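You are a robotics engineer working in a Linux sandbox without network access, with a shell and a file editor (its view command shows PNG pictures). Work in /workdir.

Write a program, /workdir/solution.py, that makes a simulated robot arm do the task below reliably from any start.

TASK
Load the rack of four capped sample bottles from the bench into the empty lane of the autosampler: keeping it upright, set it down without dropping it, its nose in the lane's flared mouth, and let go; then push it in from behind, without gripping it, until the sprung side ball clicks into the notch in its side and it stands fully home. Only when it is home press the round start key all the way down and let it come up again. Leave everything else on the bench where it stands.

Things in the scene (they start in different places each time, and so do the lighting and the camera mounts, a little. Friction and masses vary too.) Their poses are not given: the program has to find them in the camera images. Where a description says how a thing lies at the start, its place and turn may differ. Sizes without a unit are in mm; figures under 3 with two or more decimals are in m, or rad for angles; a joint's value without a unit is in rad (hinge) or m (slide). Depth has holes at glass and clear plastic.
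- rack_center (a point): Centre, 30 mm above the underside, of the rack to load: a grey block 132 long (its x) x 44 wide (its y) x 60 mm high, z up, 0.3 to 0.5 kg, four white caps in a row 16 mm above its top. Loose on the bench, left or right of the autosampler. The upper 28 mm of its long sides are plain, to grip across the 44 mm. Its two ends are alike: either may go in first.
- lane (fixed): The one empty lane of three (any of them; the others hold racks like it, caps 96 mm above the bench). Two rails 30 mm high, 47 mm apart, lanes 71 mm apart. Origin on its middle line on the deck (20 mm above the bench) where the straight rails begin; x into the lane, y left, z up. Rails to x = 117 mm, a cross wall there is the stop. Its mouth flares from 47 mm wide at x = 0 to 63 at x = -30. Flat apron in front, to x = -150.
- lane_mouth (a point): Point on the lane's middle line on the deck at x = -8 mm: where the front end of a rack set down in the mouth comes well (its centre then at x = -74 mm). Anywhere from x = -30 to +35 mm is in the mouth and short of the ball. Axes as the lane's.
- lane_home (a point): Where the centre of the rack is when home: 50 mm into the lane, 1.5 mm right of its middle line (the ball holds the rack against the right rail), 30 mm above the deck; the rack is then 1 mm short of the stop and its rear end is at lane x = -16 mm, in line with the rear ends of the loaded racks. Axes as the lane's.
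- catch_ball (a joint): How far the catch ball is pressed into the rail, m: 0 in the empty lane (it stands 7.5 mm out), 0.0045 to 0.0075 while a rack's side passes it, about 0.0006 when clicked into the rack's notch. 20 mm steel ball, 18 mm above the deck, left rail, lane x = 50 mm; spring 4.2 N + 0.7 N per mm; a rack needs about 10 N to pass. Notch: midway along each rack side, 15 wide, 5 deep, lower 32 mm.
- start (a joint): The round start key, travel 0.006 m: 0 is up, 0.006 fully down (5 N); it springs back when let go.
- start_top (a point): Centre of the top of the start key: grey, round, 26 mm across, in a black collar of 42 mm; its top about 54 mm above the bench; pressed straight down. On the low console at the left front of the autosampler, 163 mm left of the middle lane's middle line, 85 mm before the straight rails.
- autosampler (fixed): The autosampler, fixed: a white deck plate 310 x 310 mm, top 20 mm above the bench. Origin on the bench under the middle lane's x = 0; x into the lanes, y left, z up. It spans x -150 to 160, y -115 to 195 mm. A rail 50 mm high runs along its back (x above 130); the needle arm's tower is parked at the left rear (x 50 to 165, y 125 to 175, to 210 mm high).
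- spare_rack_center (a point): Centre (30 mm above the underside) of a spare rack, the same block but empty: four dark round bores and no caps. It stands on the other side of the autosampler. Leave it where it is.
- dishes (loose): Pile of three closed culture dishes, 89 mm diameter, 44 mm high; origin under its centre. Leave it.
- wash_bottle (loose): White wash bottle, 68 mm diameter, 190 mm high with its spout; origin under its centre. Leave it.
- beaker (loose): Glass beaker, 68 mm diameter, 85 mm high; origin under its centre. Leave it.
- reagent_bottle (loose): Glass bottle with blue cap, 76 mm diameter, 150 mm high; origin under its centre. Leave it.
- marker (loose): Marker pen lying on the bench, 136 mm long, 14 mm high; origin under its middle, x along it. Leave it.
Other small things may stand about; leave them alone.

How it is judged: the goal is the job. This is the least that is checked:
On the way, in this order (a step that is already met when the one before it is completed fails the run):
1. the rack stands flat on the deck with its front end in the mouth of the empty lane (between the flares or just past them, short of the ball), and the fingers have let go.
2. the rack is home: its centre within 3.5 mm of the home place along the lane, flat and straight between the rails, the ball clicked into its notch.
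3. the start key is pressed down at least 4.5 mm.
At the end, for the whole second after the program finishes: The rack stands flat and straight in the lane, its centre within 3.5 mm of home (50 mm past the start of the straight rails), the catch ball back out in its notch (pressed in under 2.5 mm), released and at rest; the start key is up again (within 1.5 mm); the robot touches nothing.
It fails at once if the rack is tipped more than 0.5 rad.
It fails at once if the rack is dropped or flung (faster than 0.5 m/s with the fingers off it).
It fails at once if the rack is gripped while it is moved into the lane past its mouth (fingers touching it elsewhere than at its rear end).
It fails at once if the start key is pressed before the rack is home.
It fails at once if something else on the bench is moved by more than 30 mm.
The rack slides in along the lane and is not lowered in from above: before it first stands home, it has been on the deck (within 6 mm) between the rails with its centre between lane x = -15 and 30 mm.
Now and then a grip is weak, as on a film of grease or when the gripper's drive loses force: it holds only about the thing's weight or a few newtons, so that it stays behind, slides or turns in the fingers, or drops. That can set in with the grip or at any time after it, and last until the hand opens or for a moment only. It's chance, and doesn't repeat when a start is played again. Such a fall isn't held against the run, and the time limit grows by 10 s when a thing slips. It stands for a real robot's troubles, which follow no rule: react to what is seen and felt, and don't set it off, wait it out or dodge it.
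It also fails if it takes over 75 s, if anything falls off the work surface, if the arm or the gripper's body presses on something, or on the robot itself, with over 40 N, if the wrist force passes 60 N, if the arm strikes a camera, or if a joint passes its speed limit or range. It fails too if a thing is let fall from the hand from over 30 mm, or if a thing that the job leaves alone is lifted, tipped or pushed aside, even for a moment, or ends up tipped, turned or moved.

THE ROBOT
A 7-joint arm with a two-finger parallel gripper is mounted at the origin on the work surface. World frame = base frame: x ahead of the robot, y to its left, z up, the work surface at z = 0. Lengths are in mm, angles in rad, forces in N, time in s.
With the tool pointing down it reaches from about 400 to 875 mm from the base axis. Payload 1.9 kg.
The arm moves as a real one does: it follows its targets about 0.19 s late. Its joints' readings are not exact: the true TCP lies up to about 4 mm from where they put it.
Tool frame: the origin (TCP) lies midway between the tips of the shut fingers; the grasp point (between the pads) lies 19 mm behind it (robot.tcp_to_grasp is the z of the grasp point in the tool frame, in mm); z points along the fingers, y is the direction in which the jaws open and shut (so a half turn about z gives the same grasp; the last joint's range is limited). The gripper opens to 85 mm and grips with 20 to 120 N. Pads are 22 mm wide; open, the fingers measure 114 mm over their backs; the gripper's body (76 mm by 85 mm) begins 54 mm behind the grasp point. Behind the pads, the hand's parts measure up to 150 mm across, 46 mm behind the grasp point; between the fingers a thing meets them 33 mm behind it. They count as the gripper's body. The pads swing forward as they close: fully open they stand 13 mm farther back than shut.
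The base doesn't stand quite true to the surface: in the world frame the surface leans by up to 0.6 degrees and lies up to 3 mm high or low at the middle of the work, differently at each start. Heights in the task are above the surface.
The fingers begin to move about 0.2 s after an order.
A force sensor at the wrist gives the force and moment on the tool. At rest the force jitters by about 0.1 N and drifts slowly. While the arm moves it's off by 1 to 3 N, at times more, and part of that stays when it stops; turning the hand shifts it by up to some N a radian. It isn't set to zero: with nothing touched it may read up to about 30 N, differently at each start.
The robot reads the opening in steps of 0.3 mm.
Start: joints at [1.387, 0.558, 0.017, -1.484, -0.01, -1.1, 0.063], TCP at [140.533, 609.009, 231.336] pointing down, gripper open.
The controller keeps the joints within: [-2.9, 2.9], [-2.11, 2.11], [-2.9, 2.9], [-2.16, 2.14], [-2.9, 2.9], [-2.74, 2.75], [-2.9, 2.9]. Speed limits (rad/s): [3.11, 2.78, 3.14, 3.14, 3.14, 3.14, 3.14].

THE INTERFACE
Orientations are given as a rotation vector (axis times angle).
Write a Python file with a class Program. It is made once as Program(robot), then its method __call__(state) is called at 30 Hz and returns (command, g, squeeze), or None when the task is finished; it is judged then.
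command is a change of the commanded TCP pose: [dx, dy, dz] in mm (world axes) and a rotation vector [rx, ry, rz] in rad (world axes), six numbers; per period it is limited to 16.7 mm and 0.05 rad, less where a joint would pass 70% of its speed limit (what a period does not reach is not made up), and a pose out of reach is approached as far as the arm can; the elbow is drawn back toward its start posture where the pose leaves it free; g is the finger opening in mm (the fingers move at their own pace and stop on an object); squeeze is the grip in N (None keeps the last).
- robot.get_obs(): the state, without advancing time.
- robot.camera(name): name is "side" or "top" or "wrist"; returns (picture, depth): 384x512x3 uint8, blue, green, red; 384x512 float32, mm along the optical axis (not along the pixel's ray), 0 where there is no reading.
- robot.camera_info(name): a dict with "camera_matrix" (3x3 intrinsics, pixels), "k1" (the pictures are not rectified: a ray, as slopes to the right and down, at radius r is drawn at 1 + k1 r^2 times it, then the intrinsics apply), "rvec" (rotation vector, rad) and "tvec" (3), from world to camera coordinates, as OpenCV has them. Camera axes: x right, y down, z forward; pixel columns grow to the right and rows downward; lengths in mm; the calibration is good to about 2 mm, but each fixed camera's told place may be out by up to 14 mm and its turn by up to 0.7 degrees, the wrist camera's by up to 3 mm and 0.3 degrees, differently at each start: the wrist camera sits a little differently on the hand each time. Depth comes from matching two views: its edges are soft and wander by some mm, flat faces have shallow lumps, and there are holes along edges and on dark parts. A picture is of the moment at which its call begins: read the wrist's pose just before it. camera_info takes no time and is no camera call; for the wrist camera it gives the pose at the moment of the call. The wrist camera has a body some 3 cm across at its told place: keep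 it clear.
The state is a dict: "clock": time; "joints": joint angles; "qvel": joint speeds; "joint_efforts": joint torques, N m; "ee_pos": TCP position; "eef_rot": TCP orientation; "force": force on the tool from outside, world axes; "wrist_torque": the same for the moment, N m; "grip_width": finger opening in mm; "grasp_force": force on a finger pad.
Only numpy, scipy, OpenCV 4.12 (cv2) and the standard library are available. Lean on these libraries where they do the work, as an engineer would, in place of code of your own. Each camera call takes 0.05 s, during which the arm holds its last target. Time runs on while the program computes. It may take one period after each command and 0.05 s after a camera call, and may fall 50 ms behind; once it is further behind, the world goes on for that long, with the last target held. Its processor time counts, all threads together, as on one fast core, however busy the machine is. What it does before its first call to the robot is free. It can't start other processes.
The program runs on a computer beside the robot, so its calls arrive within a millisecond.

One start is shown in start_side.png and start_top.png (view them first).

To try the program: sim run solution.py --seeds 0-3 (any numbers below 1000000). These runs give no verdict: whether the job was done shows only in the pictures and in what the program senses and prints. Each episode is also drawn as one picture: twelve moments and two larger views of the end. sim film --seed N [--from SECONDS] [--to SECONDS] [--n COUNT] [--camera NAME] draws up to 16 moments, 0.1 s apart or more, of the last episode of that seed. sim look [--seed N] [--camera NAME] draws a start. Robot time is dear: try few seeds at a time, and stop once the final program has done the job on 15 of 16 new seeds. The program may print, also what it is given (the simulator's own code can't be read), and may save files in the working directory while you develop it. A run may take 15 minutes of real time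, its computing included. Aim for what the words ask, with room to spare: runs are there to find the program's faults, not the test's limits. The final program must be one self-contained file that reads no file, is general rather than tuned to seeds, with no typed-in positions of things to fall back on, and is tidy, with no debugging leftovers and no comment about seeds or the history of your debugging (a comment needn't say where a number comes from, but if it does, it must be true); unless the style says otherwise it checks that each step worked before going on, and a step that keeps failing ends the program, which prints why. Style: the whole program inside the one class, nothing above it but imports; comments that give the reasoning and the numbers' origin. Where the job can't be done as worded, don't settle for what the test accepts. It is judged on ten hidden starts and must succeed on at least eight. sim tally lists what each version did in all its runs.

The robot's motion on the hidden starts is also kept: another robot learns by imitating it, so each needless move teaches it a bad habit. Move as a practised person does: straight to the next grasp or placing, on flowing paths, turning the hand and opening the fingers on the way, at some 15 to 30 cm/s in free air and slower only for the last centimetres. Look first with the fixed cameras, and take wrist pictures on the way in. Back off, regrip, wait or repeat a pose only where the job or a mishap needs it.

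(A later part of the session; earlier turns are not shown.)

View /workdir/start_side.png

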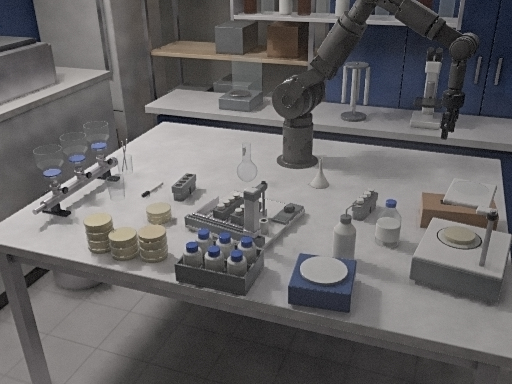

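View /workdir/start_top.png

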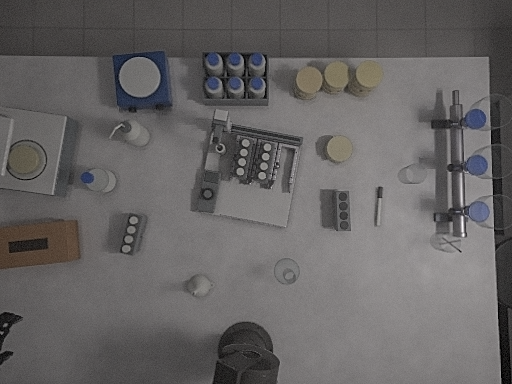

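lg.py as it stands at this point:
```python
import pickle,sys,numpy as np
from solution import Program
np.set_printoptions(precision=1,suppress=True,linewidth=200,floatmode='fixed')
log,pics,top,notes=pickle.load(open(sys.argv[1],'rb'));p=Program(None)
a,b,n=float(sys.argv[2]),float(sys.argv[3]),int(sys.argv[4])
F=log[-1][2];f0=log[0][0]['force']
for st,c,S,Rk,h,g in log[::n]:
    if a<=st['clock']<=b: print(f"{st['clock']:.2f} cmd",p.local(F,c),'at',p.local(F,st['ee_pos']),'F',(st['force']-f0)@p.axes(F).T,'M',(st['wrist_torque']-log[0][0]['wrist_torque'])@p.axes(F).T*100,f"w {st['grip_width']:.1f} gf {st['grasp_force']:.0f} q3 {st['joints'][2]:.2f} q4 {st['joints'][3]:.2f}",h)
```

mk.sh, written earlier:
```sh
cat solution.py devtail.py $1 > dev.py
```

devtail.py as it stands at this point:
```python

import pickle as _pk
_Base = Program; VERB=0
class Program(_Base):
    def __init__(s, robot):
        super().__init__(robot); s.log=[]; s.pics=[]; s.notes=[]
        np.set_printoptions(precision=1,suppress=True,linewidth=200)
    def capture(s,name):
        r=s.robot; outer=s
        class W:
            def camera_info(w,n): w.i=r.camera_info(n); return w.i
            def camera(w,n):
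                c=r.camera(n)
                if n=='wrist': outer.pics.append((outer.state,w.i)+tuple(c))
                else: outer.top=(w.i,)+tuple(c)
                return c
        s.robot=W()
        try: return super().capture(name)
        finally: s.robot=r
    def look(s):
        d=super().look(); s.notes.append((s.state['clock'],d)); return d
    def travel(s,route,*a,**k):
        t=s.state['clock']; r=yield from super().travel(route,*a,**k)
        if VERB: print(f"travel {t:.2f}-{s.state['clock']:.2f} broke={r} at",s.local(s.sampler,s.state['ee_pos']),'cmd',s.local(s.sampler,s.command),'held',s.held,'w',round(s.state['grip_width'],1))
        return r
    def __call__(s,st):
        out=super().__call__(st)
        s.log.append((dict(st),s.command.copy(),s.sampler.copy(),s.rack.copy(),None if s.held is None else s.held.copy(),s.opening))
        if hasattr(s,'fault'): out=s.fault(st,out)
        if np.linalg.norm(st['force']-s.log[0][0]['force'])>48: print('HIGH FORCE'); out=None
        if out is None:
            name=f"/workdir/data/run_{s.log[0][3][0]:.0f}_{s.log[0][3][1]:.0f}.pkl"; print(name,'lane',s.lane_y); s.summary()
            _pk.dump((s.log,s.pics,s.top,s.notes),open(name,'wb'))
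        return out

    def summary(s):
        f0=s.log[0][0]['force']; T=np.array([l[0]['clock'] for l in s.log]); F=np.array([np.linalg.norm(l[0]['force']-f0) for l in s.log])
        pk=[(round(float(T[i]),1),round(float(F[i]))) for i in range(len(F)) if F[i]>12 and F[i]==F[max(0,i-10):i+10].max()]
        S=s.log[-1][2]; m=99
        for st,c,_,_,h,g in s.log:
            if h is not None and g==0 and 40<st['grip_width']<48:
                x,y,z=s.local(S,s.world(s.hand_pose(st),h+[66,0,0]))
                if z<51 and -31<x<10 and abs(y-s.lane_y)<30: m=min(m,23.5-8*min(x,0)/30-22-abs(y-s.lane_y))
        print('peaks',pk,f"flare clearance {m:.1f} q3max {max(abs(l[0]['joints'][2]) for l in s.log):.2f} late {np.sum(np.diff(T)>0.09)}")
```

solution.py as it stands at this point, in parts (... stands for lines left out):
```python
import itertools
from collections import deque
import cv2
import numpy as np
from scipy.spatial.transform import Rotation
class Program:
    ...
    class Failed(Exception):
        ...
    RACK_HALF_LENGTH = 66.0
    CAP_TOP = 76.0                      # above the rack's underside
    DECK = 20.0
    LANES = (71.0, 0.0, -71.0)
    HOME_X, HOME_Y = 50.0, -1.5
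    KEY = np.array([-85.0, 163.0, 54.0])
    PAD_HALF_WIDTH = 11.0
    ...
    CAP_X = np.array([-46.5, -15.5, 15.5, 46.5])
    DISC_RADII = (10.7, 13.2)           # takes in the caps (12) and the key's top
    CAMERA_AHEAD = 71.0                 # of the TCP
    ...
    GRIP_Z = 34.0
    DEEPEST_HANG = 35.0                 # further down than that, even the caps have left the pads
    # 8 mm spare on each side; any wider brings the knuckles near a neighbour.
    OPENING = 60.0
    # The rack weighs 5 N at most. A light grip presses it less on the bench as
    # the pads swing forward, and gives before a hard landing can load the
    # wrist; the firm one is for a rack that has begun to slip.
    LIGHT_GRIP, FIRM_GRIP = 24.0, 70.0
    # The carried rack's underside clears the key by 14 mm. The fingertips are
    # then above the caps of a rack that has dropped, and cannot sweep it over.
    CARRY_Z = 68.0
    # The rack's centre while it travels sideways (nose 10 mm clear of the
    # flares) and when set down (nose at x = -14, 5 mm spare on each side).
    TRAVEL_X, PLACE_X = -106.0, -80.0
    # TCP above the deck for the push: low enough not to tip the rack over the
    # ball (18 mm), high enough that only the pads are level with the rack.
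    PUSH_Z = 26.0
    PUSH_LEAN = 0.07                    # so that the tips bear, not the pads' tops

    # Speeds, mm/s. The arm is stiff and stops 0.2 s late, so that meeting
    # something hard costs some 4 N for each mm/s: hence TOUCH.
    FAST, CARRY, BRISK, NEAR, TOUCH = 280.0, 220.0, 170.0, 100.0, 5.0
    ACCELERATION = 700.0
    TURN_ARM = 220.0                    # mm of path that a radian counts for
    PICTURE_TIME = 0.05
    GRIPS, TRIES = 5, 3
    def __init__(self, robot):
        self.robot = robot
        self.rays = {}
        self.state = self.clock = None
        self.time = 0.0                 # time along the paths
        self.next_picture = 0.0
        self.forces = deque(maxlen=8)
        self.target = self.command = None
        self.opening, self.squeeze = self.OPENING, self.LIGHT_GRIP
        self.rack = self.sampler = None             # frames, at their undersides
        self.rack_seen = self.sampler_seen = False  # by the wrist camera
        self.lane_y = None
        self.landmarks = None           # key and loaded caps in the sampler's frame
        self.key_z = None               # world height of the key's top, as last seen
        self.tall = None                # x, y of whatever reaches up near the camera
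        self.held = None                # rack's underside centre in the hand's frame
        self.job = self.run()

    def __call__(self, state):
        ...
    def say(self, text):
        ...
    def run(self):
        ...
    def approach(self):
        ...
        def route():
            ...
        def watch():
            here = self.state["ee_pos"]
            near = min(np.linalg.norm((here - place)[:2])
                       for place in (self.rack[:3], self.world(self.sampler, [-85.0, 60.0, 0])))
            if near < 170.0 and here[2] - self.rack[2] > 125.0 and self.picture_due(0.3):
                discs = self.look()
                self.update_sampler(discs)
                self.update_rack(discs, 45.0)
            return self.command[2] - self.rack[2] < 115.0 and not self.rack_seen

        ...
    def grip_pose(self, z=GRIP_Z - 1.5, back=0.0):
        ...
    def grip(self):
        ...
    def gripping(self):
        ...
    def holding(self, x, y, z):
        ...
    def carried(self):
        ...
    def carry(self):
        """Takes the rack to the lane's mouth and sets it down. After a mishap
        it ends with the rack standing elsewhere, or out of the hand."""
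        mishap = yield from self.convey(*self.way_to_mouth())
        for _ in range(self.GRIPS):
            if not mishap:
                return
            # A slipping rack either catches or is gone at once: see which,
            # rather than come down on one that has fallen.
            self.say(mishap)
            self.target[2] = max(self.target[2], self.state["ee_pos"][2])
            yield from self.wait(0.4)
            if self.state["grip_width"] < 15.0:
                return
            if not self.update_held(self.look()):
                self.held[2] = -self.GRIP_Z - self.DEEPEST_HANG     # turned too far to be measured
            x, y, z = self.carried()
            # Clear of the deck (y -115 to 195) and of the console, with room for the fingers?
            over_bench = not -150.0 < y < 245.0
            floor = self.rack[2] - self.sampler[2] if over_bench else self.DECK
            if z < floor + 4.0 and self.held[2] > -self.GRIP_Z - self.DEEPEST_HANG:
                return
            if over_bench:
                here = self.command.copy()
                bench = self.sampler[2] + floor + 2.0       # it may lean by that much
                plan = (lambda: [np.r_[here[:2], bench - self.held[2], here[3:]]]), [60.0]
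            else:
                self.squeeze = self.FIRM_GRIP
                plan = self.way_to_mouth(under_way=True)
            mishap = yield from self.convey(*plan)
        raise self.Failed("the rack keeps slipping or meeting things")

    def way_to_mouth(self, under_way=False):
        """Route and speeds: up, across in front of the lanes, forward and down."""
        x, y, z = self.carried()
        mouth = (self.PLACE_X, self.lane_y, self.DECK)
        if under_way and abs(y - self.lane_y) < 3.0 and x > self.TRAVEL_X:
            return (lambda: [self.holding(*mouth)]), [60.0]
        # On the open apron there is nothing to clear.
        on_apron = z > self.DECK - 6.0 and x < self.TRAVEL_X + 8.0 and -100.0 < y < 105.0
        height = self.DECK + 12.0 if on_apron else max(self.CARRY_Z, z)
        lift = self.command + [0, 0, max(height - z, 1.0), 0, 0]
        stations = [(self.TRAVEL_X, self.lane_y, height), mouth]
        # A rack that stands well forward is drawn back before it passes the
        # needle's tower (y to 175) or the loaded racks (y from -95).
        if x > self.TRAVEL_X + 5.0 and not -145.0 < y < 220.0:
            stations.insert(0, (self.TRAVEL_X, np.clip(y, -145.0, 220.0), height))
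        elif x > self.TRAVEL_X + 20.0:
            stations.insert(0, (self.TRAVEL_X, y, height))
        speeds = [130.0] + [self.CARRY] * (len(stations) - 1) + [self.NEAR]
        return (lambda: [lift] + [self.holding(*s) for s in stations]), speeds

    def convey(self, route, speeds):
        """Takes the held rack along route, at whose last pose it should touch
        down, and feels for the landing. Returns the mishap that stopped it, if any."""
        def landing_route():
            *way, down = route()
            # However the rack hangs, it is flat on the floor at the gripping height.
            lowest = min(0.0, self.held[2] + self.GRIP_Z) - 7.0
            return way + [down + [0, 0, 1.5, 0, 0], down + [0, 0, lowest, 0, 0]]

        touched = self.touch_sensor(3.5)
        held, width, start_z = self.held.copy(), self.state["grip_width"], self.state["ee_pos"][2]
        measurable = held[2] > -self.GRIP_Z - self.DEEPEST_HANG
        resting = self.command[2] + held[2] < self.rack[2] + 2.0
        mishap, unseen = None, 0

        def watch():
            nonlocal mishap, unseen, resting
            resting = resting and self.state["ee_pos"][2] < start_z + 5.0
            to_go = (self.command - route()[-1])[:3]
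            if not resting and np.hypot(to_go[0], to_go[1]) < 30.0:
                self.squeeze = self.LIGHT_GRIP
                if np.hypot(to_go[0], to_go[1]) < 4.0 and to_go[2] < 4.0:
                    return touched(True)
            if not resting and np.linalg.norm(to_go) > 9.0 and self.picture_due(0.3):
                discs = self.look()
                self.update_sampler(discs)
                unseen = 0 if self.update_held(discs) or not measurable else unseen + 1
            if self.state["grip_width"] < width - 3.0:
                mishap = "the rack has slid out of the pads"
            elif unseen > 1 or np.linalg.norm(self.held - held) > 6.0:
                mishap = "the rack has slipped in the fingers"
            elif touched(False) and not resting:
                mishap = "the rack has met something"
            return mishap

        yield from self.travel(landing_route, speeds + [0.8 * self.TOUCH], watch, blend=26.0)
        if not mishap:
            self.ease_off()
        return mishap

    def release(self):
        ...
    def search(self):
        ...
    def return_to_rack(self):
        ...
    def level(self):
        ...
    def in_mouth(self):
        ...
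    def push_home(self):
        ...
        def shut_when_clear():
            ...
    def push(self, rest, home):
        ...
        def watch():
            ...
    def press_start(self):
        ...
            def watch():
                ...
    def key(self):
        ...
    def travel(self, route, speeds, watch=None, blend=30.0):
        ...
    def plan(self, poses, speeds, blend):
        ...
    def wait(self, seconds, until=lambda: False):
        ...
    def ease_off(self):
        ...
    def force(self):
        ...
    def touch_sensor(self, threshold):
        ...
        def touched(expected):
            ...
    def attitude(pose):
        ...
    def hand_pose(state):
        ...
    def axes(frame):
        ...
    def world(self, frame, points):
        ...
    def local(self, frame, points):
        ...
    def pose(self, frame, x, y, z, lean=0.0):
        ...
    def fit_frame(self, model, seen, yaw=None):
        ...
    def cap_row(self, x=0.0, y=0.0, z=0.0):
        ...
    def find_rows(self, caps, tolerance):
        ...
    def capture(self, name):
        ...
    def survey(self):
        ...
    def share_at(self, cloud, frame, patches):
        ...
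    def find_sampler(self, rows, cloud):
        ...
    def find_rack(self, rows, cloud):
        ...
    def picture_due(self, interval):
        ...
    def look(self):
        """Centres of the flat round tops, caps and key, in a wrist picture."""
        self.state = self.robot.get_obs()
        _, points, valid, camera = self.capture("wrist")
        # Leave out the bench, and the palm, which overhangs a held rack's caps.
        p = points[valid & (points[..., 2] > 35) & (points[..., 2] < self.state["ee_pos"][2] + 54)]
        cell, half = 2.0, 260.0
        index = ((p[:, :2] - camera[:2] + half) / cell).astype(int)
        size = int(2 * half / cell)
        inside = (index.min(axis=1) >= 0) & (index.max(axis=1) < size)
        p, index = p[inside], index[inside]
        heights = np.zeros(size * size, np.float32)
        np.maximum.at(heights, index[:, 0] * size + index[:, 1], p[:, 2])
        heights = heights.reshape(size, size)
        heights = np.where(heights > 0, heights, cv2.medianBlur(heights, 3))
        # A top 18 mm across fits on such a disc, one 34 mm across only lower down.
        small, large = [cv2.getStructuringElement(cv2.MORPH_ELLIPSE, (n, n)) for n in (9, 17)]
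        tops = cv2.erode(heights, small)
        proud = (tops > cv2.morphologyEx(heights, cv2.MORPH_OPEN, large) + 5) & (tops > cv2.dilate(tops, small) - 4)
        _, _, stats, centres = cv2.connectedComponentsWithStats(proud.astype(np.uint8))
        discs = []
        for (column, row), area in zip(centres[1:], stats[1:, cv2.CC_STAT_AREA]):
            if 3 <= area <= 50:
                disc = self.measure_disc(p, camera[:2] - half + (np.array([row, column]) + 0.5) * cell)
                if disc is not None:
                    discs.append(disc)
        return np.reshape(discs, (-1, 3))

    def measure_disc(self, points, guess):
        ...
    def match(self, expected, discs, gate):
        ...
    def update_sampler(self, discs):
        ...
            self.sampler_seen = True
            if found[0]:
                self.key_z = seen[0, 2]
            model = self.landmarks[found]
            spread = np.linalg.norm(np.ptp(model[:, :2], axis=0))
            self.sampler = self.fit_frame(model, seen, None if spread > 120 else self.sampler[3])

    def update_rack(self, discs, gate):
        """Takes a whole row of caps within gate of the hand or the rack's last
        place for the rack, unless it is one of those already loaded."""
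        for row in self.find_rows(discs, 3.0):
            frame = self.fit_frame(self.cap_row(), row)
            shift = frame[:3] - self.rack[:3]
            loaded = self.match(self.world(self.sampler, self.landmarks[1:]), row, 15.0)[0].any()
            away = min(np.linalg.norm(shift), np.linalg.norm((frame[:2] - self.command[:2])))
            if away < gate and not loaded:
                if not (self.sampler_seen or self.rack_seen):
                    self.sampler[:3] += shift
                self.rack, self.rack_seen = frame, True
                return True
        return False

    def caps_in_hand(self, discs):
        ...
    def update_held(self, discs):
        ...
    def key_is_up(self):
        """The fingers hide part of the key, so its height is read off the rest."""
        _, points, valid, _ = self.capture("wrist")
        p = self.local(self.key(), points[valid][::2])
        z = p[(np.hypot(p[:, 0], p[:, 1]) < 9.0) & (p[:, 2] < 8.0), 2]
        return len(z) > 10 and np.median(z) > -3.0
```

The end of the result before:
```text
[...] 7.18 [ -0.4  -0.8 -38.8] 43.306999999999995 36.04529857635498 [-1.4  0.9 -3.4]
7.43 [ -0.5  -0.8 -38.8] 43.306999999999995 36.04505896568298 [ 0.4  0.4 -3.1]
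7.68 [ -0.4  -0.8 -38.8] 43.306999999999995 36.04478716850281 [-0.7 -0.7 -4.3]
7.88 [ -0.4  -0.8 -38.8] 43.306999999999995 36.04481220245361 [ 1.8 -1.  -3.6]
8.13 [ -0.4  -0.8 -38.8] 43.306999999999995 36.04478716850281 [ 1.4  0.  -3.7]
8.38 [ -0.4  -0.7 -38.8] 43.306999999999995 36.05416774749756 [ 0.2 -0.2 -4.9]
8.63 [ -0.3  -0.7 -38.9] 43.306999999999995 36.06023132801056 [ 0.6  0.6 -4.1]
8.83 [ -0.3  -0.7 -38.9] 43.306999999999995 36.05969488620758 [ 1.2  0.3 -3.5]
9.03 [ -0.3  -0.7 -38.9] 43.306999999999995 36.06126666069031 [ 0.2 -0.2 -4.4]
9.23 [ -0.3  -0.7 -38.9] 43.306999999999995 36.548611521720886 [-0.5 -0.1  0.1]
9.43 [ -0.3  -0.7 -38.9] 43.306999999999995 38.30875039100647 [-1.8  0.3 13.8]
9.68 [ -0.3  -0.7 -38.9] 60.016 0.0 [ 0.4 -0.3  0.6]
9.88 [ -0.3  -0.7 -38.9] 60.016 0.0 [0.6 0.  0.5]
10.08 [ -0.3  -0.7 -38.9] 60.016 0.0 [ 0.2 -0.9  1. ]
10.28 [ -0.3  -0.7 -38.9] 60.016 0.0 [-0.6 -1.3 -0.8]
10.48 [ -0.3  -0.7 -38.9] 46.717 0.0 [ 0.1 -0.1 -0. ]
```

```bash
cd /workdir; python3 - <<'E'
s=open('solution.py').read()
def rep(a,b):
    global s
    assert s.count(a)==1,(a,s.count(a)); s=s.replace(a,b)
a=s.index("    # The carried rack's underside clears");b=s.index("    # TCP above the deck for the push")
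s=s[:a]+'''    # A rack that falls free topples, so it is carried only 14 mm above the deck
    # or the key: if it slips over the deck, it lands while still in the pads.
    LOW_Z, HIGH_Z = 34.0, 68.0
    # The rack's centre while it travels sideways (nose 14 mm clear of the
    # flares) and when set down (nose at x = -14, 5 mm spare on each side).
    TRAVEL_X, PLACE_X = -110.0, -80.0
'''+s[b:]
a=s.index("        # On the open apron there is nothing");b=s.index("    def convey(")
s=s[:a]+'''        ahead = x > self.TRAVEL_X + 8.0
        tall_ground = y > 105.0 or (ahead and y > -145.0)       # the console, or the rails
        height = max(self.HIGH_Z if tall_ground else self.LOW_Z, z)
        lift = self.command + [0, 0, max(height - z, 1.0), 0, 0]

        def station(at):
            """On the line to the lane but behind the flares, gliding down past the key."""
            behind = max(self.TRAVEL_X - x, 0.0) * (at - self.lane_y) / (y - self.lane_y + 1e-6)
            glide = self.HIGH_Z - 0.5 * (115.0 - at)
            return self.TRAVEL_X - behind, at, np.clip(glide, self.LOW_Z, height)

        # A rack that stands well forward is drawn back before it passes the
        # needle's tower (y to 175) or the right lane's rail (y from -110).
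        if y > 0:
            marks = [at for at in [220.0] * int(ahead) + [115.0, 47.0] if self.lane_y < at < y - 10.0]
        else:
            marks = [-145.0] if y < -155.0 else []
        stations = [station(at) for at in marks + [self.lane_y]] + [mouth]
        if ahead and -155.0 <= y <= 230.0:
            stations.insert(0, (self.TRAVEL_X, y, height))
        # A short lift is slower, so that the rack is seen to have come along
        # before the hand moves sideways.
        speeds = [130.0 if tall_ground else 80.0] + [self.CARRY] * (len(stations) - 1) + [self.NEAR]
        return (lambda: [lift] + [self.holding(*s) for s in stations]), speeds

'''+s[b:]
rep("""        mishap, unseen = None, 0

        def watch():
            nonlocal mishap, unseen, resting
            resting = resting and self.state["ee_pos"][2] < start_z + 5.0
""","""        mishap, unseen = None, 0

        def watch():
            nonlocal mishap, unseen, resting
            # Just off the floor, a rack that stays behind has not sunk far yet.
            allowed_sag = 3.0 if resting else 6.0
            resting = resting and self.state["ee_pos"][2] < start_z + 5.0
""")
rep("np.linalg.norm(self.held - held) > 6.0:","held[2] - self.held[2] > allowed_sag:")
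rep("""                self.update_sampler(discs)
                unseen""","""                self.update_sampler(discs)
                self.update_deck()
                unseen""")
rep("""        # Leave out the bench, and""","""        self.view = points[::2, ::2][valid[::2, ::2]]
        # Leave out the bench, and""")
rep("        self.job = self.run()","        self.view = None                # world points of the last wrist picture\n        self.job = self.run()")
rep("    def update_rack(","""    def update_deck(self):
        \"\"\"The bench leans, so the deck's height is read where the rack will land.\"\"\"
        x, y, z = (self.local(self.sampler, self.view) - [self.PLACE_X, self.lane_y, self.DECK]).T
        z = z[(np.abs(x) < 35.0) & (np.abs(y) < 50.0) & (np.abs(z) < 6.0)]
        if len(z) > 200:
            self.sampler[2] += np.median(z)

    def update_rack(""")
rep("""        _, points, valid, _ = self.capture("wrist")
        p = self.local(self.key(), points[valid][::2])
""","""        self.look()
        p = self.local(self.key(), self.view)
""")
rep("""        measurable = held[2]""","""        measurable = held[2]""")
open('solution.py','w').write(s)
s=open('devtail.py').read()
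s=s.replace("        print('peaks'","""        dk=fl=99; sag=[]
        for st,c,_,_,h,g in s.log:
            if h is not None and g==0 and 40<st['grip_width']<48 and st['grasp_force']>5:
                x,y,z=s.local(S,s.world(s.hand_pose(st),h)); sag.append(h[2])
                if -137<y<217 and abs(y-s.lane_y)>6: dk=min(dk,z-(54 if 128<y<198 else 37 if y>110 else 20))
                if -137<y<130 and abs(y-s.lane_y)>9 and z<51: fl=min(fl,-30-x-66)
        print(f'ground clr {dk:.1f} tip clr {fl:.1f} held z {max(sag):.1f}..{min(sag):.1f}',end=' ')
        print('peaks'""")
open('devtail.py','w').write(s)
E
cat > fault.py <<'E'

VERB=1
_B2=Program
class Program(_B2):
    # seed 9: stays behind (right); 8: slack over the apron until the hand opens; 6: slip near top of lift; 7: slack over the apron from the right
    weak=0
    def fault(s,st,out):
        if out is None: return out
        key=round(s.log[0][3][0]/10); left=s.log[0][3][1]>0; x,y,z=s.local(s.sampler,st['ee_pos'])
        if s.weak==0 and s.opening==0 and st['grasp_force']>20:
            go,s.n,s.G={(44,False):(True,99,44.3),(49,True):(z>45,2,44.6),(47,True):(y<70,99,44.3),(52,False):(y>-110,99,44.3)}[key,left]
            if go: s.weak=1; print('fault at',st['clock'],x,y,z)
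        if s.weak==1 and s.opening>0: s.weak=2
        if s.weak==1 and s.n>0:
            s.n-=1; return out[0],s.G,out[2]
        return out
E
sh mk.sh fault.py; sim run dev.py --seeds 6-9
```

```text
seed 6: ran (20.65 s, 0.05 s of it while the program computed)
  peaks (forces smoothed over 0.04 s; joint_speed as a share of its limit): {'wrist_N': 19.92, 'joint_speed': 0.17}
  printed:
    travel 0.08-3.20 broke=False at [-104.1  407.6   44.8] cmd [-105.2  405.8   32.4] held None w 60.0
    travel 3.20-3.43 broke=False at [-105.1  406.2   34.2] cmd [-105.2  405.8   34.4] held [ -0.   -0.  -34.5] w 56.6
    fault at 3.95 -107.05515482100589 404.18744089904465 51.32699966601536
    travel 3.53-4.27 broke=True at [-105.4  400.2   93.4] cmd [-105.7  379.6  102.5] held [  0.4  -0.8 -36.7] w 38.9
    4.3 s: the rack has slid out of the pads
    travel 5.23-5.92 broke=False at [-107.5  378.3  158.1] cmd [-105.7  379.6  170. ] held [  0.4  -0.8 -36.7] w 60.0
    6.1 s: the rack is not in the lane's mouth; gripping it anew
    travel 6.08-7.63 broke=False at [-106.5  428.4   42.1] cmd [-106.9  427.5   32.3] held [  0.4  -0.8 -36.7] w 60.0
    travel 7.63-7.87 broke=False at [-107.   428.1   34. ] cmd [-106.9  427.5   34.3] held [  0.    0.  -34.5] w 56.6
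    travel 7.97-11.90 broke=True at [-80.5 -69.6  54.5] cmd [-80.3 -70.1  52.3] held [  0.3  -0.9 -34.2] w 43.6
    travel 12.13-12.98 broke=False at [-156.2  -70.6   50.4] cmd [-169.8  -71.    46. ] held [  0.3  -0.9 -34.2] w 60.0
    travel 13.18-15.22 broke=True at [-27.8 -73.7  48.2] cmd [-23.9 -72.5  47.5] held [  0.3  -0.9 -34.2] w 0.0
    travel 15.22-18.62 broke=True at [-84.8 163.9  46.3] cmd [-85.  163.   44.4] held [  0.3  -0.9 -34.2] w -0.0
    travel 18.62-19.15 broke=False at [-88.4 163.2  78.8] cmd [-84.8 163.9  91.3] held [  0.3  -0.9 -34.2] w 0.0
    19.3 s: the rack is home and the start key has been pressed
    /workdir/data/run_494_361.pkl lane -71.0
    ground clr 14.4 tip clr 10.6 held z -33.9..-34.6 peaks [(3.6, 21), (12.0, 17), (14.3, 14), (15.3, 12), (18.8, 17)] flare clearance 4.4 q3max 0.25 late 0
seed 7: ran (25.47 s)
  peaks (forces smoothed over 0.04 s; joint_speed as a share of its limit): {'wrist_N': 21.86, 'joint_speed': 0.21}
  printed:
    travel 0.08-5.70 broke=False at [ -23.1 -384.3   42.1] cmd [ -25.2 -383.7   30.7] held None w 60.0
    travel 5.70-5.93 broke=False at [ -24.9 -383.5   32.4] cmd [ -25.2 -383.7   32.7] held [ -0.   -0.  -34.5] w 56.6
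    travel 6.03-6.37 broke=True at [ -25.6 -383.1   38.2] cmd [ -25.3 -383.4   55.1] held [  1.3   0.9 -38. ] w 43.3
    6.4 s: the rack has slipped in the fingers
    travel 6.82-8.18 broke=True at [ -25.1 -383.1   36.4] cmd [ -25.3 -383.4   34.6] held [  1.2   0.9 -37.9] w 43.3
    8.5 s: the rack is not in the lane's mouth; gripping it anew
    travel 8.42-8.73 broke=False at [ -24.9 -382.3   35.1] cmd [ -23.6 -383.1   30.8] held [  1.2   0.9 -37.9] w 60.0
    travel 8.73-8.97 broke=False at [ -23.3 -382.8   33.8] cmd [ -23.6 -383.1   32.8] held [  0.    0.  -34.5] w 56.6
    travel 9.07-9.43 broke=True at [ -25.3 -381.7   39.2] cmd [ -23.9 -382.1   58.7] held [  0.8   0.9 -40.9] w 43.6
    9.5 s: the rack has slipped in the fingers
    travel 9.88-11.28 broke=True at [ -23.5 -382.    43.1] cmd [ -23.9 -382.1   41.1] held [  1.1   0.9 -44.7] w 43.3
    11.6 s: the rack is not in the lane's mouth; gripping it anew
    travel 11.55-11.93 broke=False at [ -22.2 -381.7   40.5] cmd [ -22.6 -381.3   30.8] held [  1.1   0.9 -44.7] w 60.0
    travel 11.93-12.17 broke=False at [ -23.2 -380.6   32.2] cmd [ -22.6 -381.3   32.8] held [  0.    0.  -34.5] w 56.6
    fault at 14.3 -109.14850560938909 -100.3844949092712 70.13475695115397
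    travel 12.27-14.85 broke=True at [-114.1   18.4   71.2] cmd [-111.    55.6   69.3] held [  1.1   0.7 -51.5] w 44.3
    14.9 s: the rack has slipped in the fingers
    15.6 s: the rack is not in the lane's mouth; gripping it anew
    travel 15.58-16.03 broke=False at [-108.    56.3   64. ] cmd [-111.1   56.    52.6] held [  0.    0.8 -52.5] w 60.0
    travel 16.03-16.27 broke=False at [-109.5   57.2   54.9] cmd [-111.1   56.    54.6] held [  0.    0.  -34.5] w 56.6
    travel 16.37-17.73 broke=True at [-79.4  70.6  54.8] cmd [-79.   70.4  52.4] held [ -1.    0.6 -34.4] w 43.6
    travel 17.97-18.82 broke=False at [-155.9   73.7   50.7] cmd [-170.   71.   46.] held [ -1.    0.6 -34.4] w 60.0
    travel 19.02-21.15 broke=True at [-26.   67.9  48.5] cmd [-22.6  69.5  47.5] held [ -1.    0.6 -34.4] w 0.0
    travel 21.15-23.48 broke=True at [-85.2 164.5  47.9] cmd [-85. 163.  46.] held [ -1.    0.6 -34.4] w 0.0
    travel 23.48-24.02 broke=False at [-88.6 162.7  80.3] cmd [-85.2 164.5  92.9] held [ -1.    0.6 -34.4] w 0.0
    24.2 s: the rack is home and the start key has been pressed
    /workdir/data/run_523_-389.pkl lane 71.0
    ground clr -0.6 tip clr 13.0 held z -34.0..-44.7 peaks [(6.1, 19), (8.4, 19), (9.2, 23), (12.4, 14), (16.5, 18), (17.8, 16), (20.1, 19), (21.3, 16), (23.6, 16)] flare clearance 5.3 q3max 0.34 late 2
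seed 8: ran (17.55 s)
  peaks (forces smoothed over 0.04 s; joint_speed as a share of its limit): {'wrist_N': 20.32, 'joint_speed': 0.19}
  printed:
    travel 0.08-3.13 broke=False at [-58.1 364.7  42.9] cmd [-59.6 362.8  31.5] held None w 60.0
    travel 3.13-3.37 broke=False at [-59.3 363.3  33.3] cmd [-59.6 362.8  33.5] held [  0.    0.  -34.5] w 56.6
    fault at 5.6667 -105.81035302285945 69.72220720371853 88.71140415119189
    travel 3.47-5.95 broke=True at [-109.2   12.1   74. ] cmd [-110.   -28.3   67.8] held [ -0.1   1.2 -33.7] w 44.3
    6.0 s: the rack has met something
    6.7 s: the rack is not in the lane's mouth; gripping it anew
    travel 6.67-7.18 broke=False at [-108.2  -27.2   64.4] cmd [-112.8  -26.4   52. ] held [ -2.1   0.9 -55.4] w 60.0
    travel 7.18-7.42 broke=False at [-112.3  -26.4   53.7] cmd [-112.8  -26.4   54. ] held [  0.    0.  -34.5] w 56.6
    travel 7.52-9.08 broke=True at [-80.  -71.4  54.3] cmd [-79.5 -71.9  52.1] held [ -0.5   0.9 -34.2] w 43.6
    travel 9.32-10.17 broke=False at [-155.5  -70.4   50.6] cmd [-170.2  -71.    46. ] held [ -0.5   0.9 -34.2] w 60.0
    travel 10.37-12.53 broke=True at [-25.2 -70.6  48.5] cmd [-22.2 -72.5  47.5] held [ -0.5   0.9 -34.2] w 0.0
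    travel 12.53-15.53 broke=True at [-84.8 163.7  47.5] cmd [-85.  163.   45.6] held [ -0.5   0.9 -34.2] w -0.0
    travel 15.53-16.07 broke=False at [-87.7 163.1  80.6] cmd [-84.8 163.7  92.5] held [ -0.5   0.9 -34.2] w 0.0
    16.2 s: the rack is home and the start key has been pressed
    /workdir/data/run_471_341.pkl lane -71.0
    ground clr 0.0 tip clr 11.7 held z -33.7..-34.5 peaks [(3.5, 20), (6.0, 29), (7.7, 17), (9.2, 21), (11.6, 15), (12.7, 14), (15.6, 16)] flare clearance 5.5 q3max 0.24 late 0
seed 9: ran (18.22 s)
  peaks (forces smoothed over 0.04 s; joint_speed as a share of its limit): {'wrist_N': 22.65, 'joint_speed': 0.21}
  printed:
    travel 0.08-5.23 broke=False at [-201.2 -199.9   45.1] cmd [-202.7 -199.3   35. ] held None w 60.0
    travel 5.23-5.47 broke=False at [-202.1 -198.5   36.5] cmd [-202.7 -199.3   37. ] held [ -0.   -0.  -34.5] w 56.6
    fault at 5.5667 -202.062254197164 -198.0038289156023 36.2700341109798
    travel 5.57-5.90 broke=True at [-203.1 -197.9   43.4] cmd [-202.4 -198.7   60.1] held [  1.   -1.2 -41. ] w 44.3
    6.0 s: the rack has slipped in the fingers
    6.7 s: the rack is not in the lane's mouth; gripping it anew
    travel 6.67-7.18 broke=False at [-197.2 -202.1   49.2] cmd [-202.5 -198.9   34.9] held [  2.7  -0.  -57.6] w 60.0
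    travel 7.18-7.42 broke=False at [-201.2 -199.7   37.1] cmd [-202.5 -198.9   36.9] held [  0.    0.  -34.5] w 56.6
    travel 7.52-10.10 broke=True at [-79.1   3.6  54.7] cmd [-79.2   1.1  52.3] held [ -0.8  -1.1 -34.6] w 43.6
    travel 10.33-11.18 broke=False at [-154.3    3.7   50.7] cmd [-169.9    0.    46. ] held [ -0.8  -1.1 -34.6] w 60.0
    travel 11.38-13.52 broke=True at [-26.   -0.8  48.4] cmd [-22.6  -1.5  47.5] held [ -0.8  -1.1 -34.6] w 0.0
    travel 13.52-16.23 broke=True at [-84.9 163.6  47.4] cmd [-85.  163.   45.5] held [ -0.8  -1.1 -34.6] w -0.0
    travel 16.23-16.77 broke=False at [-87.8 164.2  80.3] cmd [-84.9 163.6  92.4] held [ -0.8  -1.1 -34.6] w 0.0
    16.9 s: the rack is home and the start key has been pressed
    /workdir/data/run_437_-264.pkl lane 0.0
    ground clr 14.6 tip clr 22.9 held z -34.4..-34.6 peaks [(5.6, 20), (7.6, 24), (10.2, 21), (12.6, 12), (13.6, 12), (16.4, 17)] flare clearance 3.2 q3max 0.37 late 0
seed 6 drawn, picture: /workdir/pics/film_37_6.png
seed 7 drawn, picture: /workdir/pics/film_37_7.png
seed 8 drawn, picture: /workdir/pics/film_37_8.png
seed 9 drawn, picture: /workdir/pics/film_37_9.png
4 run
```

```bash
cd /workdir; python3 lg.py data/run_523_-389.pkl 5.95 6.9 1| cut -c1-155; echo; python3 lg.py data/run_523_-389.pkl 8.9 10.0 1| cut -c1-155; echo;  python3 lg.py data/run_471_341.pkl 5.8 6.5 1| cut -c1-155
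```

```text
5.97 cmd [ -27.9 -385.0   31.1] at [ -27.8 -384.8   30.5] F [-0.2 -0.4  0.1] M [ 0.6 -1.2 -7.9] w 51.8 gf 0 q3 -0.10 q4 -1.53 [ -0.0  -0.0 -34.5]
6.00 cmd [ -27.9 -385.0   31.1] at [ -27.9 -384.7   30.3] F [ 0.0 -0.4 -0.1] M [-0.7 -0.5 -9.3] w 46.7 gf 0 q3 -0.10 q4 -1.53 [ -0.0  -0.0 -34.5]
6.03 cmd [ -27.9 -385.0   31.6] at [ -27.9 -384.9   30.3] F [ 2.3 -3.2  1.4] M [-25.8 -26.5  -6.3] w 43.6 gf 25 q3 -0.10 q4 -1.53 [ -0.0  -0.0 -34.5]
6.07 cmd [ -27.9 -385.0   32.6] at [ -27.9 -385.0   30.3] F [-4.2  4.0 18.4] M [86.5 65.7 -7.0] w 43.6 gf 27 q3 -0.10 q4 -1.53 [ -0.0  -0.0 -34.5]
6.10 cmd [ -27.9 -385.0   34.6] at [ -27.8 -385.1   30.3] F [-3.9  2.5 18.4] M [77.4 58.8 -7.8] w 43.6 gf 27 q3 -0.10 q4 -1.53 [ -0.0  -0.0 -34.5]
6.13 cmd [ -27.9 -385.0   37.2] at [ -27.7 -385.2   30.3] F [-3.0  1.5 12.8] M [54.2 48.7 -8.3] w 43.6 gf 26 q3 -0.10 q4 -1.53 [ -0.0  -0.0 -34.5]
6.17 cmd [ -27.9 -385.0   39.8] at [ -27.7 -385.2   30.3] F [ 0.0 -0.1 10.0] M [18.9 -6.3 -7.8] w 43.6 gf 26 q3 -0.09 q4 -1.53 [ -0.0  -0.0 -34.5]
6.20 cmd [ -27.9 -385.0   42.5] at [ -27.8 -385.2   30.3] F [ 1.0 -1.1  2.7] M [-10.3 -18.4 -10.8] w 43.6 gf 25 q3 -0.09 q4 -1.53 [ -0.0  -0.0 -34.5]
6.23 cmd [ -27.9 -385.0   45.2] at [ -27.8 -384.9   30.5] F [-0.3  0.1 -2.0] M [ 0.7 -2.7 -9.5] w 43.6 gf 25 q3 -0.09 q4 -1.53 [ -0.0  -0.0 -34.5]
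6.27 cmd [ -27.9 -385.0   47.8] at [ -27.8 -384.9   31.0] F [-0.7 -0.1 -2.0] M [-0.2  5.4 -7.8] w 43.6 gf 24 q3 -0.09 q4 -1.53 [ -0.0  -0.0 -34.5]
6.30 cmd [ -27.9 -385.0   50.5] at [ -27.8 -384.8   32.2] F [-0.7 -1.0 -2.2] M [-6.0 -1.7 -7.7] w 43.6 gf 23 q3 -0.09 q4 -1.53 [ -0.0  -0.0 -34.5]
6.33 cmd [ -28.0 -384.8   53.5] at [ -28.0 -384.7   34.1] F [-0.2 -0.6 -2.1] M [-5.1 -2.8 -9.1] w 43.6 gf 22 q3 -0.09 q4 -1.53 [ -0.0  -0.0 -34.5]
6.37 cmd [ -28.0 -384.8   53.5] at [ -28.4 -384.4   36.5] F [-0.3  0.2 -3.9] M [ 2.3  4.9 -8.5] w 43.3 gf 29 q3 -0.09 q4 -1.53 [  1.3   0.9 -38.0]
6.45 cmd [ -28.0 -384.8   53.5] at [ -28.8 -384.2   43.9] F [ 0.2  0.2 -3.0] M [-0.1  1.9 -8.7] w 43.3 gf 29 q3 -0.09 q4 -1.53 [  1.3   0.9 -38.0]
6.48 cmd [ -28.0 -384.8   53.5] at [ -28.7 -384.2   46.8] F [-0.6  0.2 -2.3] M [ 1.6  1.0 -9.1] w 43.3 gf 29 q3 -0.08 q4 -1.53 [  1.3   0.9 -38.0]
6.52 cmd [ -28.0 -384.8   53.5] at [ -28.6 -384.2   49.3] F [-0.5 -0.2 -2.6] M [ 0.1 -0.7 -7.6] w 43.3 gf 29 q3 -0.08 q4 -1.53 [  1.3   0.9 -38.0]
6.55 cmd [ -28.0 -384.8   53.5] at [ -28.5 -384.3   51.3] F [-0.2 -0.0 -2.7] M [-0.5  0.5 -9.1] w 43.3 gf 29 q3 -0.08 q4 -1.53 [  1.3   0.9 -38.0]
6.58 cmd [ -28.0 -384.8   53.5] at [ -28.4 -384.3   52.7] F [-0.1 -0.3 -2.7] M [-0.8  1.2 -9.0] w 43.3 gf 29 q3 -0.08 q4 -1.53 [  1.3   0.9 -38.0]
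6.62 cmd [ -28.0 -384.8   53.5] at [ -28.3 -384.3   53.5] F [ 0.4 -0.5 -2.1] M [-0.5 -0.1 -8.3] w 43.3 gf 29 q3 -0.08 q4 -1.53 [  1.3   0.9 -38.0]
6.65 cmd [ -28.0 -384.8   53.5] at [ -28.3 -384.3   53.9] F [ 0.4 -0.1 -2.6] M [-0.6 -0.2 -9.3] w 43.3 gf 29 q3 -0.08 q4 -1.53 [  1.3   0.9 -38.0]
6.68 cmd [ -28.0 -384.8   53.5] at [ -28.3 -384.2   54.0] F [ 0.1 -0.1 -3.0] M [ 0.7 -2.2 -9.4] w 43.3 gf 29 q3 -0.08 q4 -1.53 [  1.3   0.9 -38.0]
6.72 cmd [ -28.0 -384.8   53.5] at [ -28.3 -384.2   53.9] F [ 0.0 -0.2 -3.1] M [ 1.4 -0.7 -7.9] w 43.3 gf 29 q3 -0.08 q4 -1.53 [  1.3   0.9 -38.0]
6.75 cmd [ -28.0 -384.8   53.5] at [ -28.3 -384.2   53.8] F [-0.1 -0.3 -3.4] M [ 1.8 -0.2 -7.9] w 43.3 gf 29 q3 -0.08 q4 -1.53 [  1.3   0.9 -38.0]
6.78 cmd [ -28.0 -384.8   53.5] at [ -28.3 -384.2   53.8] F [ 0.1 -0.3 -3.2] M [-0.2 -0.4 -9.5] w 43.3 gf 29 q3 -0.08 q4 -1.53 [  1.3   0.9 -38.0]
6.82 cmd [ -28.0 -384.8   51.1] at [ -28.2 -384.2   53.7] F [ 0.1 -0.2 -3.2] M [ 0.3 -0.1 -7.4] w 43.3 gf 29 q3 -0.08 q4 -1.53 [  1.2   0.9 -37.9]

8.90 cmd [ -26.3 -384.5   31.1] at [ -26.0 -384.2   32.5] F [-0.1 -0.3 -0.2] M [-0.2  0.3 -7.4] w 60.0 gf 0 q3 -0.03 q4 -1.55 [  0.0   0.0 -34.5]
8.93 cmd [ -26.3 -384.5   31.2] at [ -26.0 -384.2   32.3] F [-0.0 -0.3 -0.0] M [ 0.5  0.1 -8.5] w 60.0 gf 0 q3 -0.03 q4 -1.55 [  0.0   0.0 -34.5]
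8.97 cmd [ -26.3 -384.5   31.2] at [ -26.0 -384.2   32.1] F [-0.0 -0.1 -0.3] M [ 0.2 -2.0 -7.7] w 56.6 gf 0 q3 -0.03 q4 -1.55 [  0.0   0.0 -34.5]
9.00 cmd [ -26.3 -384.5   31.2] at [ -26.0 -384.2   32.1] F [-0.1  0.0 -0.2] M [-0.3  0.6 -6.8] w 51.8 gf 0 q3 -0.03 q4 -1.55 [  0.0   0.0 -34.5]
9.03 cmd [ -26.3 -384.5   31.2] at [ -26.0 -384.3   32.0] F [-0.2 -0.1  0.1] M [-1.4 -1.1 -9.2] w 46.7 gf 0 q3 -0.03 q4 -1.55 [  0.0   0.0 -34.5]
9.07 cmd [ -26.3 -384.5   31.6] at [ -25.9 -384.5   32.2] F [ 2.4 -2.3 -0.8] M [-20.1 -33.2  -6.5] w 43.6 gf 26 q3 -0.03 q4 -1.55 [  0.0   0.0 -34.5]
9.10 cmd [ -26.3 -384.5   32.7] at [ -25.9 -384.5   32.2] F [-0.7  1.4  8.8] M [43.1  7.6 -8.1] w 43.6 gf 27 q3 -0.03 q4 -1.55 [  0.0   0.0 -34.5]
9.13 cmd [ -26.3 -384.5   34.7] at [ -25.9 -384.5   32.2] F [-3.1  2.9 15.6] M [72.5 49.3 -6.7] w 43.6 gf 28 q3 -0.03 q4 -1.55 [  0.0   0.0 -34.5]
9.17 cmd [ -26.3 -384.5   37.2] at [ -25.9 -384.5   32.2] F [-4.0  3.2 18.1] M [83.9 68.2 -5.6] w 43.6 gf 28 q3 -0.03 q4 -1.55 [  0.0   0.0 -34.5]
9.20 cmd [ -26.3 -384.5   39.9] at [ -25.9 -384.5   32.2] F [-4.8  4.2 20.5] M [99.7 79.5 -6.5] w 43.6 gf 28 q3 -0.03 q4 -1.55 [  0.0   0.0 -34.5]
9.23 cmd [ -26.3 -384.5   42.6] at [ -25.8 -384.6   32.2] F [-4.3  4.3 22.2] M [107.1  65.7  -7.2] w 43.6 gf 28 q3 -0.02 q4 -1.55 [  0.0   0.0 -34.5]
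9.27 cmd [ -26.3 -384.5   45.2] at [ -25.8 -384.6   32.0] F [ 1.1 -1.0  2.0] M [  3.3 -12.8 -10.2] w 43.6 gf 26 q3 -0.02 q4 -1.55 [  0.0   0.0 -34.5]
9.30 cmd [ -26.3 -384.5   47.9] at [ -25.8 -384.5   32.0] F [ 0.1 -0.3 -2.3] M [ 0.1 -4.3 -9.7] w 43.6 gf 26 q3 -0.02 q4 -1.55 [  0.0   0.0 -34.5]
9.33 cmd [ -26.3 -384.4   50.6] at [ -26.2 -384.2   32.4] F [ 0.5 -0.8 -3.2] M [-4.6 -7.4 -9.6] w 43.6 gf 25 q3 -0.02 q4 -1.55 [  0.0   0.0 -34.5]
9.37 cmd [ -26.4 -384.2   53.6] at [ -26.9 -383.7   33.4] F [ 0.2 -0.6 -2.6] M [-1.8 -3.4 -9.1] w 43.6 gf 25 q3 -0.02 q4 -1.55 [  0.0   0.0 -34.5]
9.40 cmd [ -26.6 -383.5   57.0] at [ -27.6 -383.3   35.2] F [-0.3 -0.2 -2.8] M [-2.3 -1.9 -8.4] w 43.6 gf 23 q3 -0.02 q4 -1.55 [  0.0   0.0 -34.5]
9.43 cmd [ -26.6 -383.5   57.0] at [ -28.0 -383.1   37.6] F [-0.7 -0.6 -2.8] M [-5.3 -3.4 -8.7] w 43.6 gf 21 q3 -0.02 q4 -1.55 [  0.8   0.9 -40.9]
9.52 cmd [ -26.6 -383.5   57.0] at [ -28.6 -382.8   45.3] F [-0.4 -0.4 -3.2] M [ 0.5  0.8 -9.7] w 43.3 gf 31 q3 -0.02 q4 -1.55 [  0.8   0.9 -40.9]
9.55 cmd [ -26.6 -383.5   57.0] at [ -28.6 -382.7   48.5] F [ 0.2  0.9 -2.8] M [-0.1  2.5 -7.1] w 43.3 gf 31 q3 -0.02 q4 -1.55 [  0.8   0.9 -40.9]
9.58 cmd [ -26.6 -383.5   57.0] at [ -28.5 -382.7   51.4] F [ 0.1  0.5 -3.0] M [-0.3 -1.5 -9.1] w 43.3 gf 31 q3 -0.02 q4 -1.55 [  0.8   0.9 -40.9]
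9.62 cmd [ -26.6 -383.5   57.0] at [ -28.3 -382.7   53.6] F [-0.3  0.6 -2.4] M [-0.6 -0.6 -7.7] w 43.3 gf 31 q3 -0.02 q4 -1.55 [  0.8   0.9 -40.9]
9.65 cmd [ -26.6 -383.5   57.0] at [ -28.2 -382.7   55.2] F [-0.2 -0.2 -2.5] M [-2.2 -0.3 -8.7] w 43.3 gf 31 q3 -0.02 q4 -1.55 [  0.8   0.9 -40.9]
9.68 cmd [ -26.6 -383.5   57.0] at [ -28.2 -382.6   56.2] F [-0.1 -0.1 -2.8] M [-1.0 -1.0 -9.2] w 43.3 gf 31 q3 -0.02 q4 -1.55 [  0.8   0.9 -40.9]
9.72 cmd [ -26.6 -383.5   57.0] at [ -28.2 -382.4   56.6] F [-0.0 -0.4 -2.9] M [-1.4 -0.2 -9.0] w 43.3 gf 31 q3 -0.02 q4 -1.55 [  0.8   0.9 -40.9]
9.75 cmd [ -26.6 -383.5   57.0] at [ -28.2 -382.2   56.8] F [-0.1 -0.3 -3.2] M [-0.9  0.5 -8.0] w 43.3 gf 31 q3 -0.02 q4 -1.55 [  0.8   0.9 -40.9]
9.78 cmd [ -26.6 -383.5   57.0] at [ -28.2 -382.0   56.7] F [-0.3 -0.1 -3.8] M [-0.8  0.4 -8.0] w 43.3 gf 31 q3 -0.02 q4 -1.55 [  0.8   0.9 -40.9]
9.82 cmd [ -26.6 -383.5   57.0] at [ -28.2 -381.9   56.7] F [-0.2 -0.6 -3.3] M [-0.0  0.1 -7.1] w 43.3 gf 31 q3 -0.02 q4 -1.55 [  0.8   0.9 -40.9]
9.85 cmd [ -26.6 -383.5   57.0] at [ -28.2 -381.7   56.7] F [ 0.2 -0.0 -3.5] M [ 3.1 -2.0 -9.4] w 43.3 gf 31 q3 -0.02 q4 -1.55 [  0.8   0.9 -40.9]
9.88 cmd [ -26.6 -383.5   54.6] at [ -28.2 -381.8   56.7] F [ 0.1 -0.4 -3.4] M [-0.6  0.6 -9.7] w 43.3 gf 31 q3 -0.02 q4 -1.55 [  1.1   0.9 -44.7]

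5.82 cmd [-110.8   -6.1   68.7] at [-107.9   39.2   78.5] F [ 1.0  1.0 -5.0] M [ 1.6  0.1 -0.0] w 43.6 gf 25 q3 -0.17 q4 -2.04 [ -0.1   1.2 -33.7]
5.85 cmd [-110.8  -13.6   68.7] at [-108.2   33.2   77.2] F [-0.0  1.2 -4.1] M [15.5  2.6  0.5] w 43.6 gf 25 q3 -0.16 q4 -2.04 [ -0.1   1.2 -33.7]
5.88 cmd [-110.8  -21.0   68.6] at [-108.5   26.6   76.2] F [-0.4  1.9 -1.7] M [11.3  0.7  2.0] w 44.0 gf 0 q3 -0.16 q4 -2.04 [ -0.1   1.2 -33.7]
5.92 cmd [-110.8  -28.4   68.6] at [-109.1   19.4   75.5] F [-0.1  0.6  0.8] M [12.4 -1.2  1.3] w 44.3 gf 0 q3 -0.16 q4 -2.04 [ -0.1   1.2 -33.7]
5.95 cmd [-110.8  -28.4   74.8] at [-109.9   12.1   74.8] F [13.6 24.9 -3.5] M [ 536.5 -248.0  -32.3] w 44.3 gf 15 q3 -0.16 q4 -2.04 [ -0.1   1.2 -33.7]
5.98 cmd [-110.8  -28.4   74.8] at [-111.1    4.2   74.2] F [-0.6 -2.5 -5.2] M [-3.2 15.1  2.6] w 44.3 gf 3 q3 -0.16 q4 -2.04 [ -0.1   1.2 -33.7]
6.02 cmd [-110.8  -28.4   74.8] at [-112.2   -3.3   73.7] F [-0.5  0.5 -0.5] M [19.3  8.3  1.2] w 44.3 gf 1 q3 -0.16 q4 -2.04 [ -0.1   1.2 -33.7]
6.05 cmd [-110.8  -28.4   74.8] at [-113.4  -10.4   73.4] F [-1.8  0.6 -0.0] M [39.7 -0.5  1.1] w 44.3 gf 1 q3 -0.15 q4 -2.04 [ -0.1   1.2 -33.7]
6.08 cmd [-110.8  -28.4   74.8] at [-114.4  -16.4   73.5] F [-0.7 -1.5 -0.4] M [ 2.0 -1.7  1.1] w 44.3 gf 0 q3 -0.15 q4 -2.04 [ -0.1   1.2 -33.7]
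6.12 cmd [-110.8  -28.4   74.8] at [-115.1  -21.2   73.8] F [-0.6 -0.7 -0.3] M [2.2 2.3 1.3] w 44.3 gf 0 q3 -0.15 q4 -2.03 [ -0.1   1.2 -33.7]
6.15 cmd [-110.8  -28.4   74.8] at [-115.3  -24.6   74.2] F [-0.1 -0.3 -0.8] M [ 5.0  5.7 -0.1] w 44.3 gf 0 q3 -0.15 q4 -2.03 [ -0.1   1.2 -33.7]
6.18 cmd [-110.8  -28.4   74.8] at [-115.0  -26.7   74.7] F [-0.4  0.6 -0.1] M [ 8.5  4.2 -0.2] w 44.3 gf 0 q3 -0.15 q4 -2.03 [ -0.1   1.2 -33.7]
6.22 cmd [-110.8  -28.4   74.8] at [-114.4  -27.7   75.0] F [-0.9  0.9 -0.4] M [13.6  4.1  0.8] w 44.3 gf 0 q3 -0.15 q4 -2.03 [ -0.1   1.2 -33.7]
6.25 cmd [-110.8  -28.4   74.8] at [-113.7  -28.1   75.2] F [-0.6  0.9 -0.1] M [14.4  4.9  0.4] w 44.3 gf 0 q3 -0.15 q4 -2.03 [ -0.1   1.2 -33.7]
6.28 cmd [-110.8  -28.4   74.8] at [-113.1  -28.1   75.4] F [-0.5  0.7 -0.2] M [8.4 3.6 0.1] w 44.3 gf 0 q3 -0.15 q4 -2.03 [ -0.1   1.2 -33.7]
6.32 cmd [-110.8  -28.4   74.8] at [-112.6  -28.0   75.5] F [ 0.6  1.0 -0.2] M [ 7.5 -0.9 -0.5] w 44.3 gf 0 q3 -0.15 q4 -2.02 [ -0.1   1.2 -33.7]
6.35 cmd [-110.8  -28.4   74.8] at [-112.1  -27.8   75.6] F [ 0.4  1.2 -0.1] M [ 5.4  0.5 -0.4] w 44.3 gf 0 q3 -0.15 q4 -2.02 [ -0.1   1.2 -33.7]
6.38 cmd [-110.8  -28.4   74.8] at [-111.9  -27.7   75.7] F [-0.4  0.2 -0.3] M [-3.9  8.6 -1.7] w 44.3 gf 0 q3 -0.15 q4 -2.02 [ -2.1   0.9 -55.4]
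6.47 cmd [-110.8  -28.4   74.8] at [-111.5  -27.6   75.9] F [-0.6  0.1 -0.1] M [-5.8 10.0 -0.8] w 44.3 gf 0 q3 -0.15 q4 -2.02 [ -2.1   0.9 -55.4]
6.50 cmd [-110.8  -28.4   74.8] at [-111.3  -27.6   75.9] F [-0.4 -0.2 -0.2] M [-4.5 10.4  0.2] w 44.3 gf 0 q3 -0.15 q4 -2.02 [ -2.1   0.9 -55.4]
```

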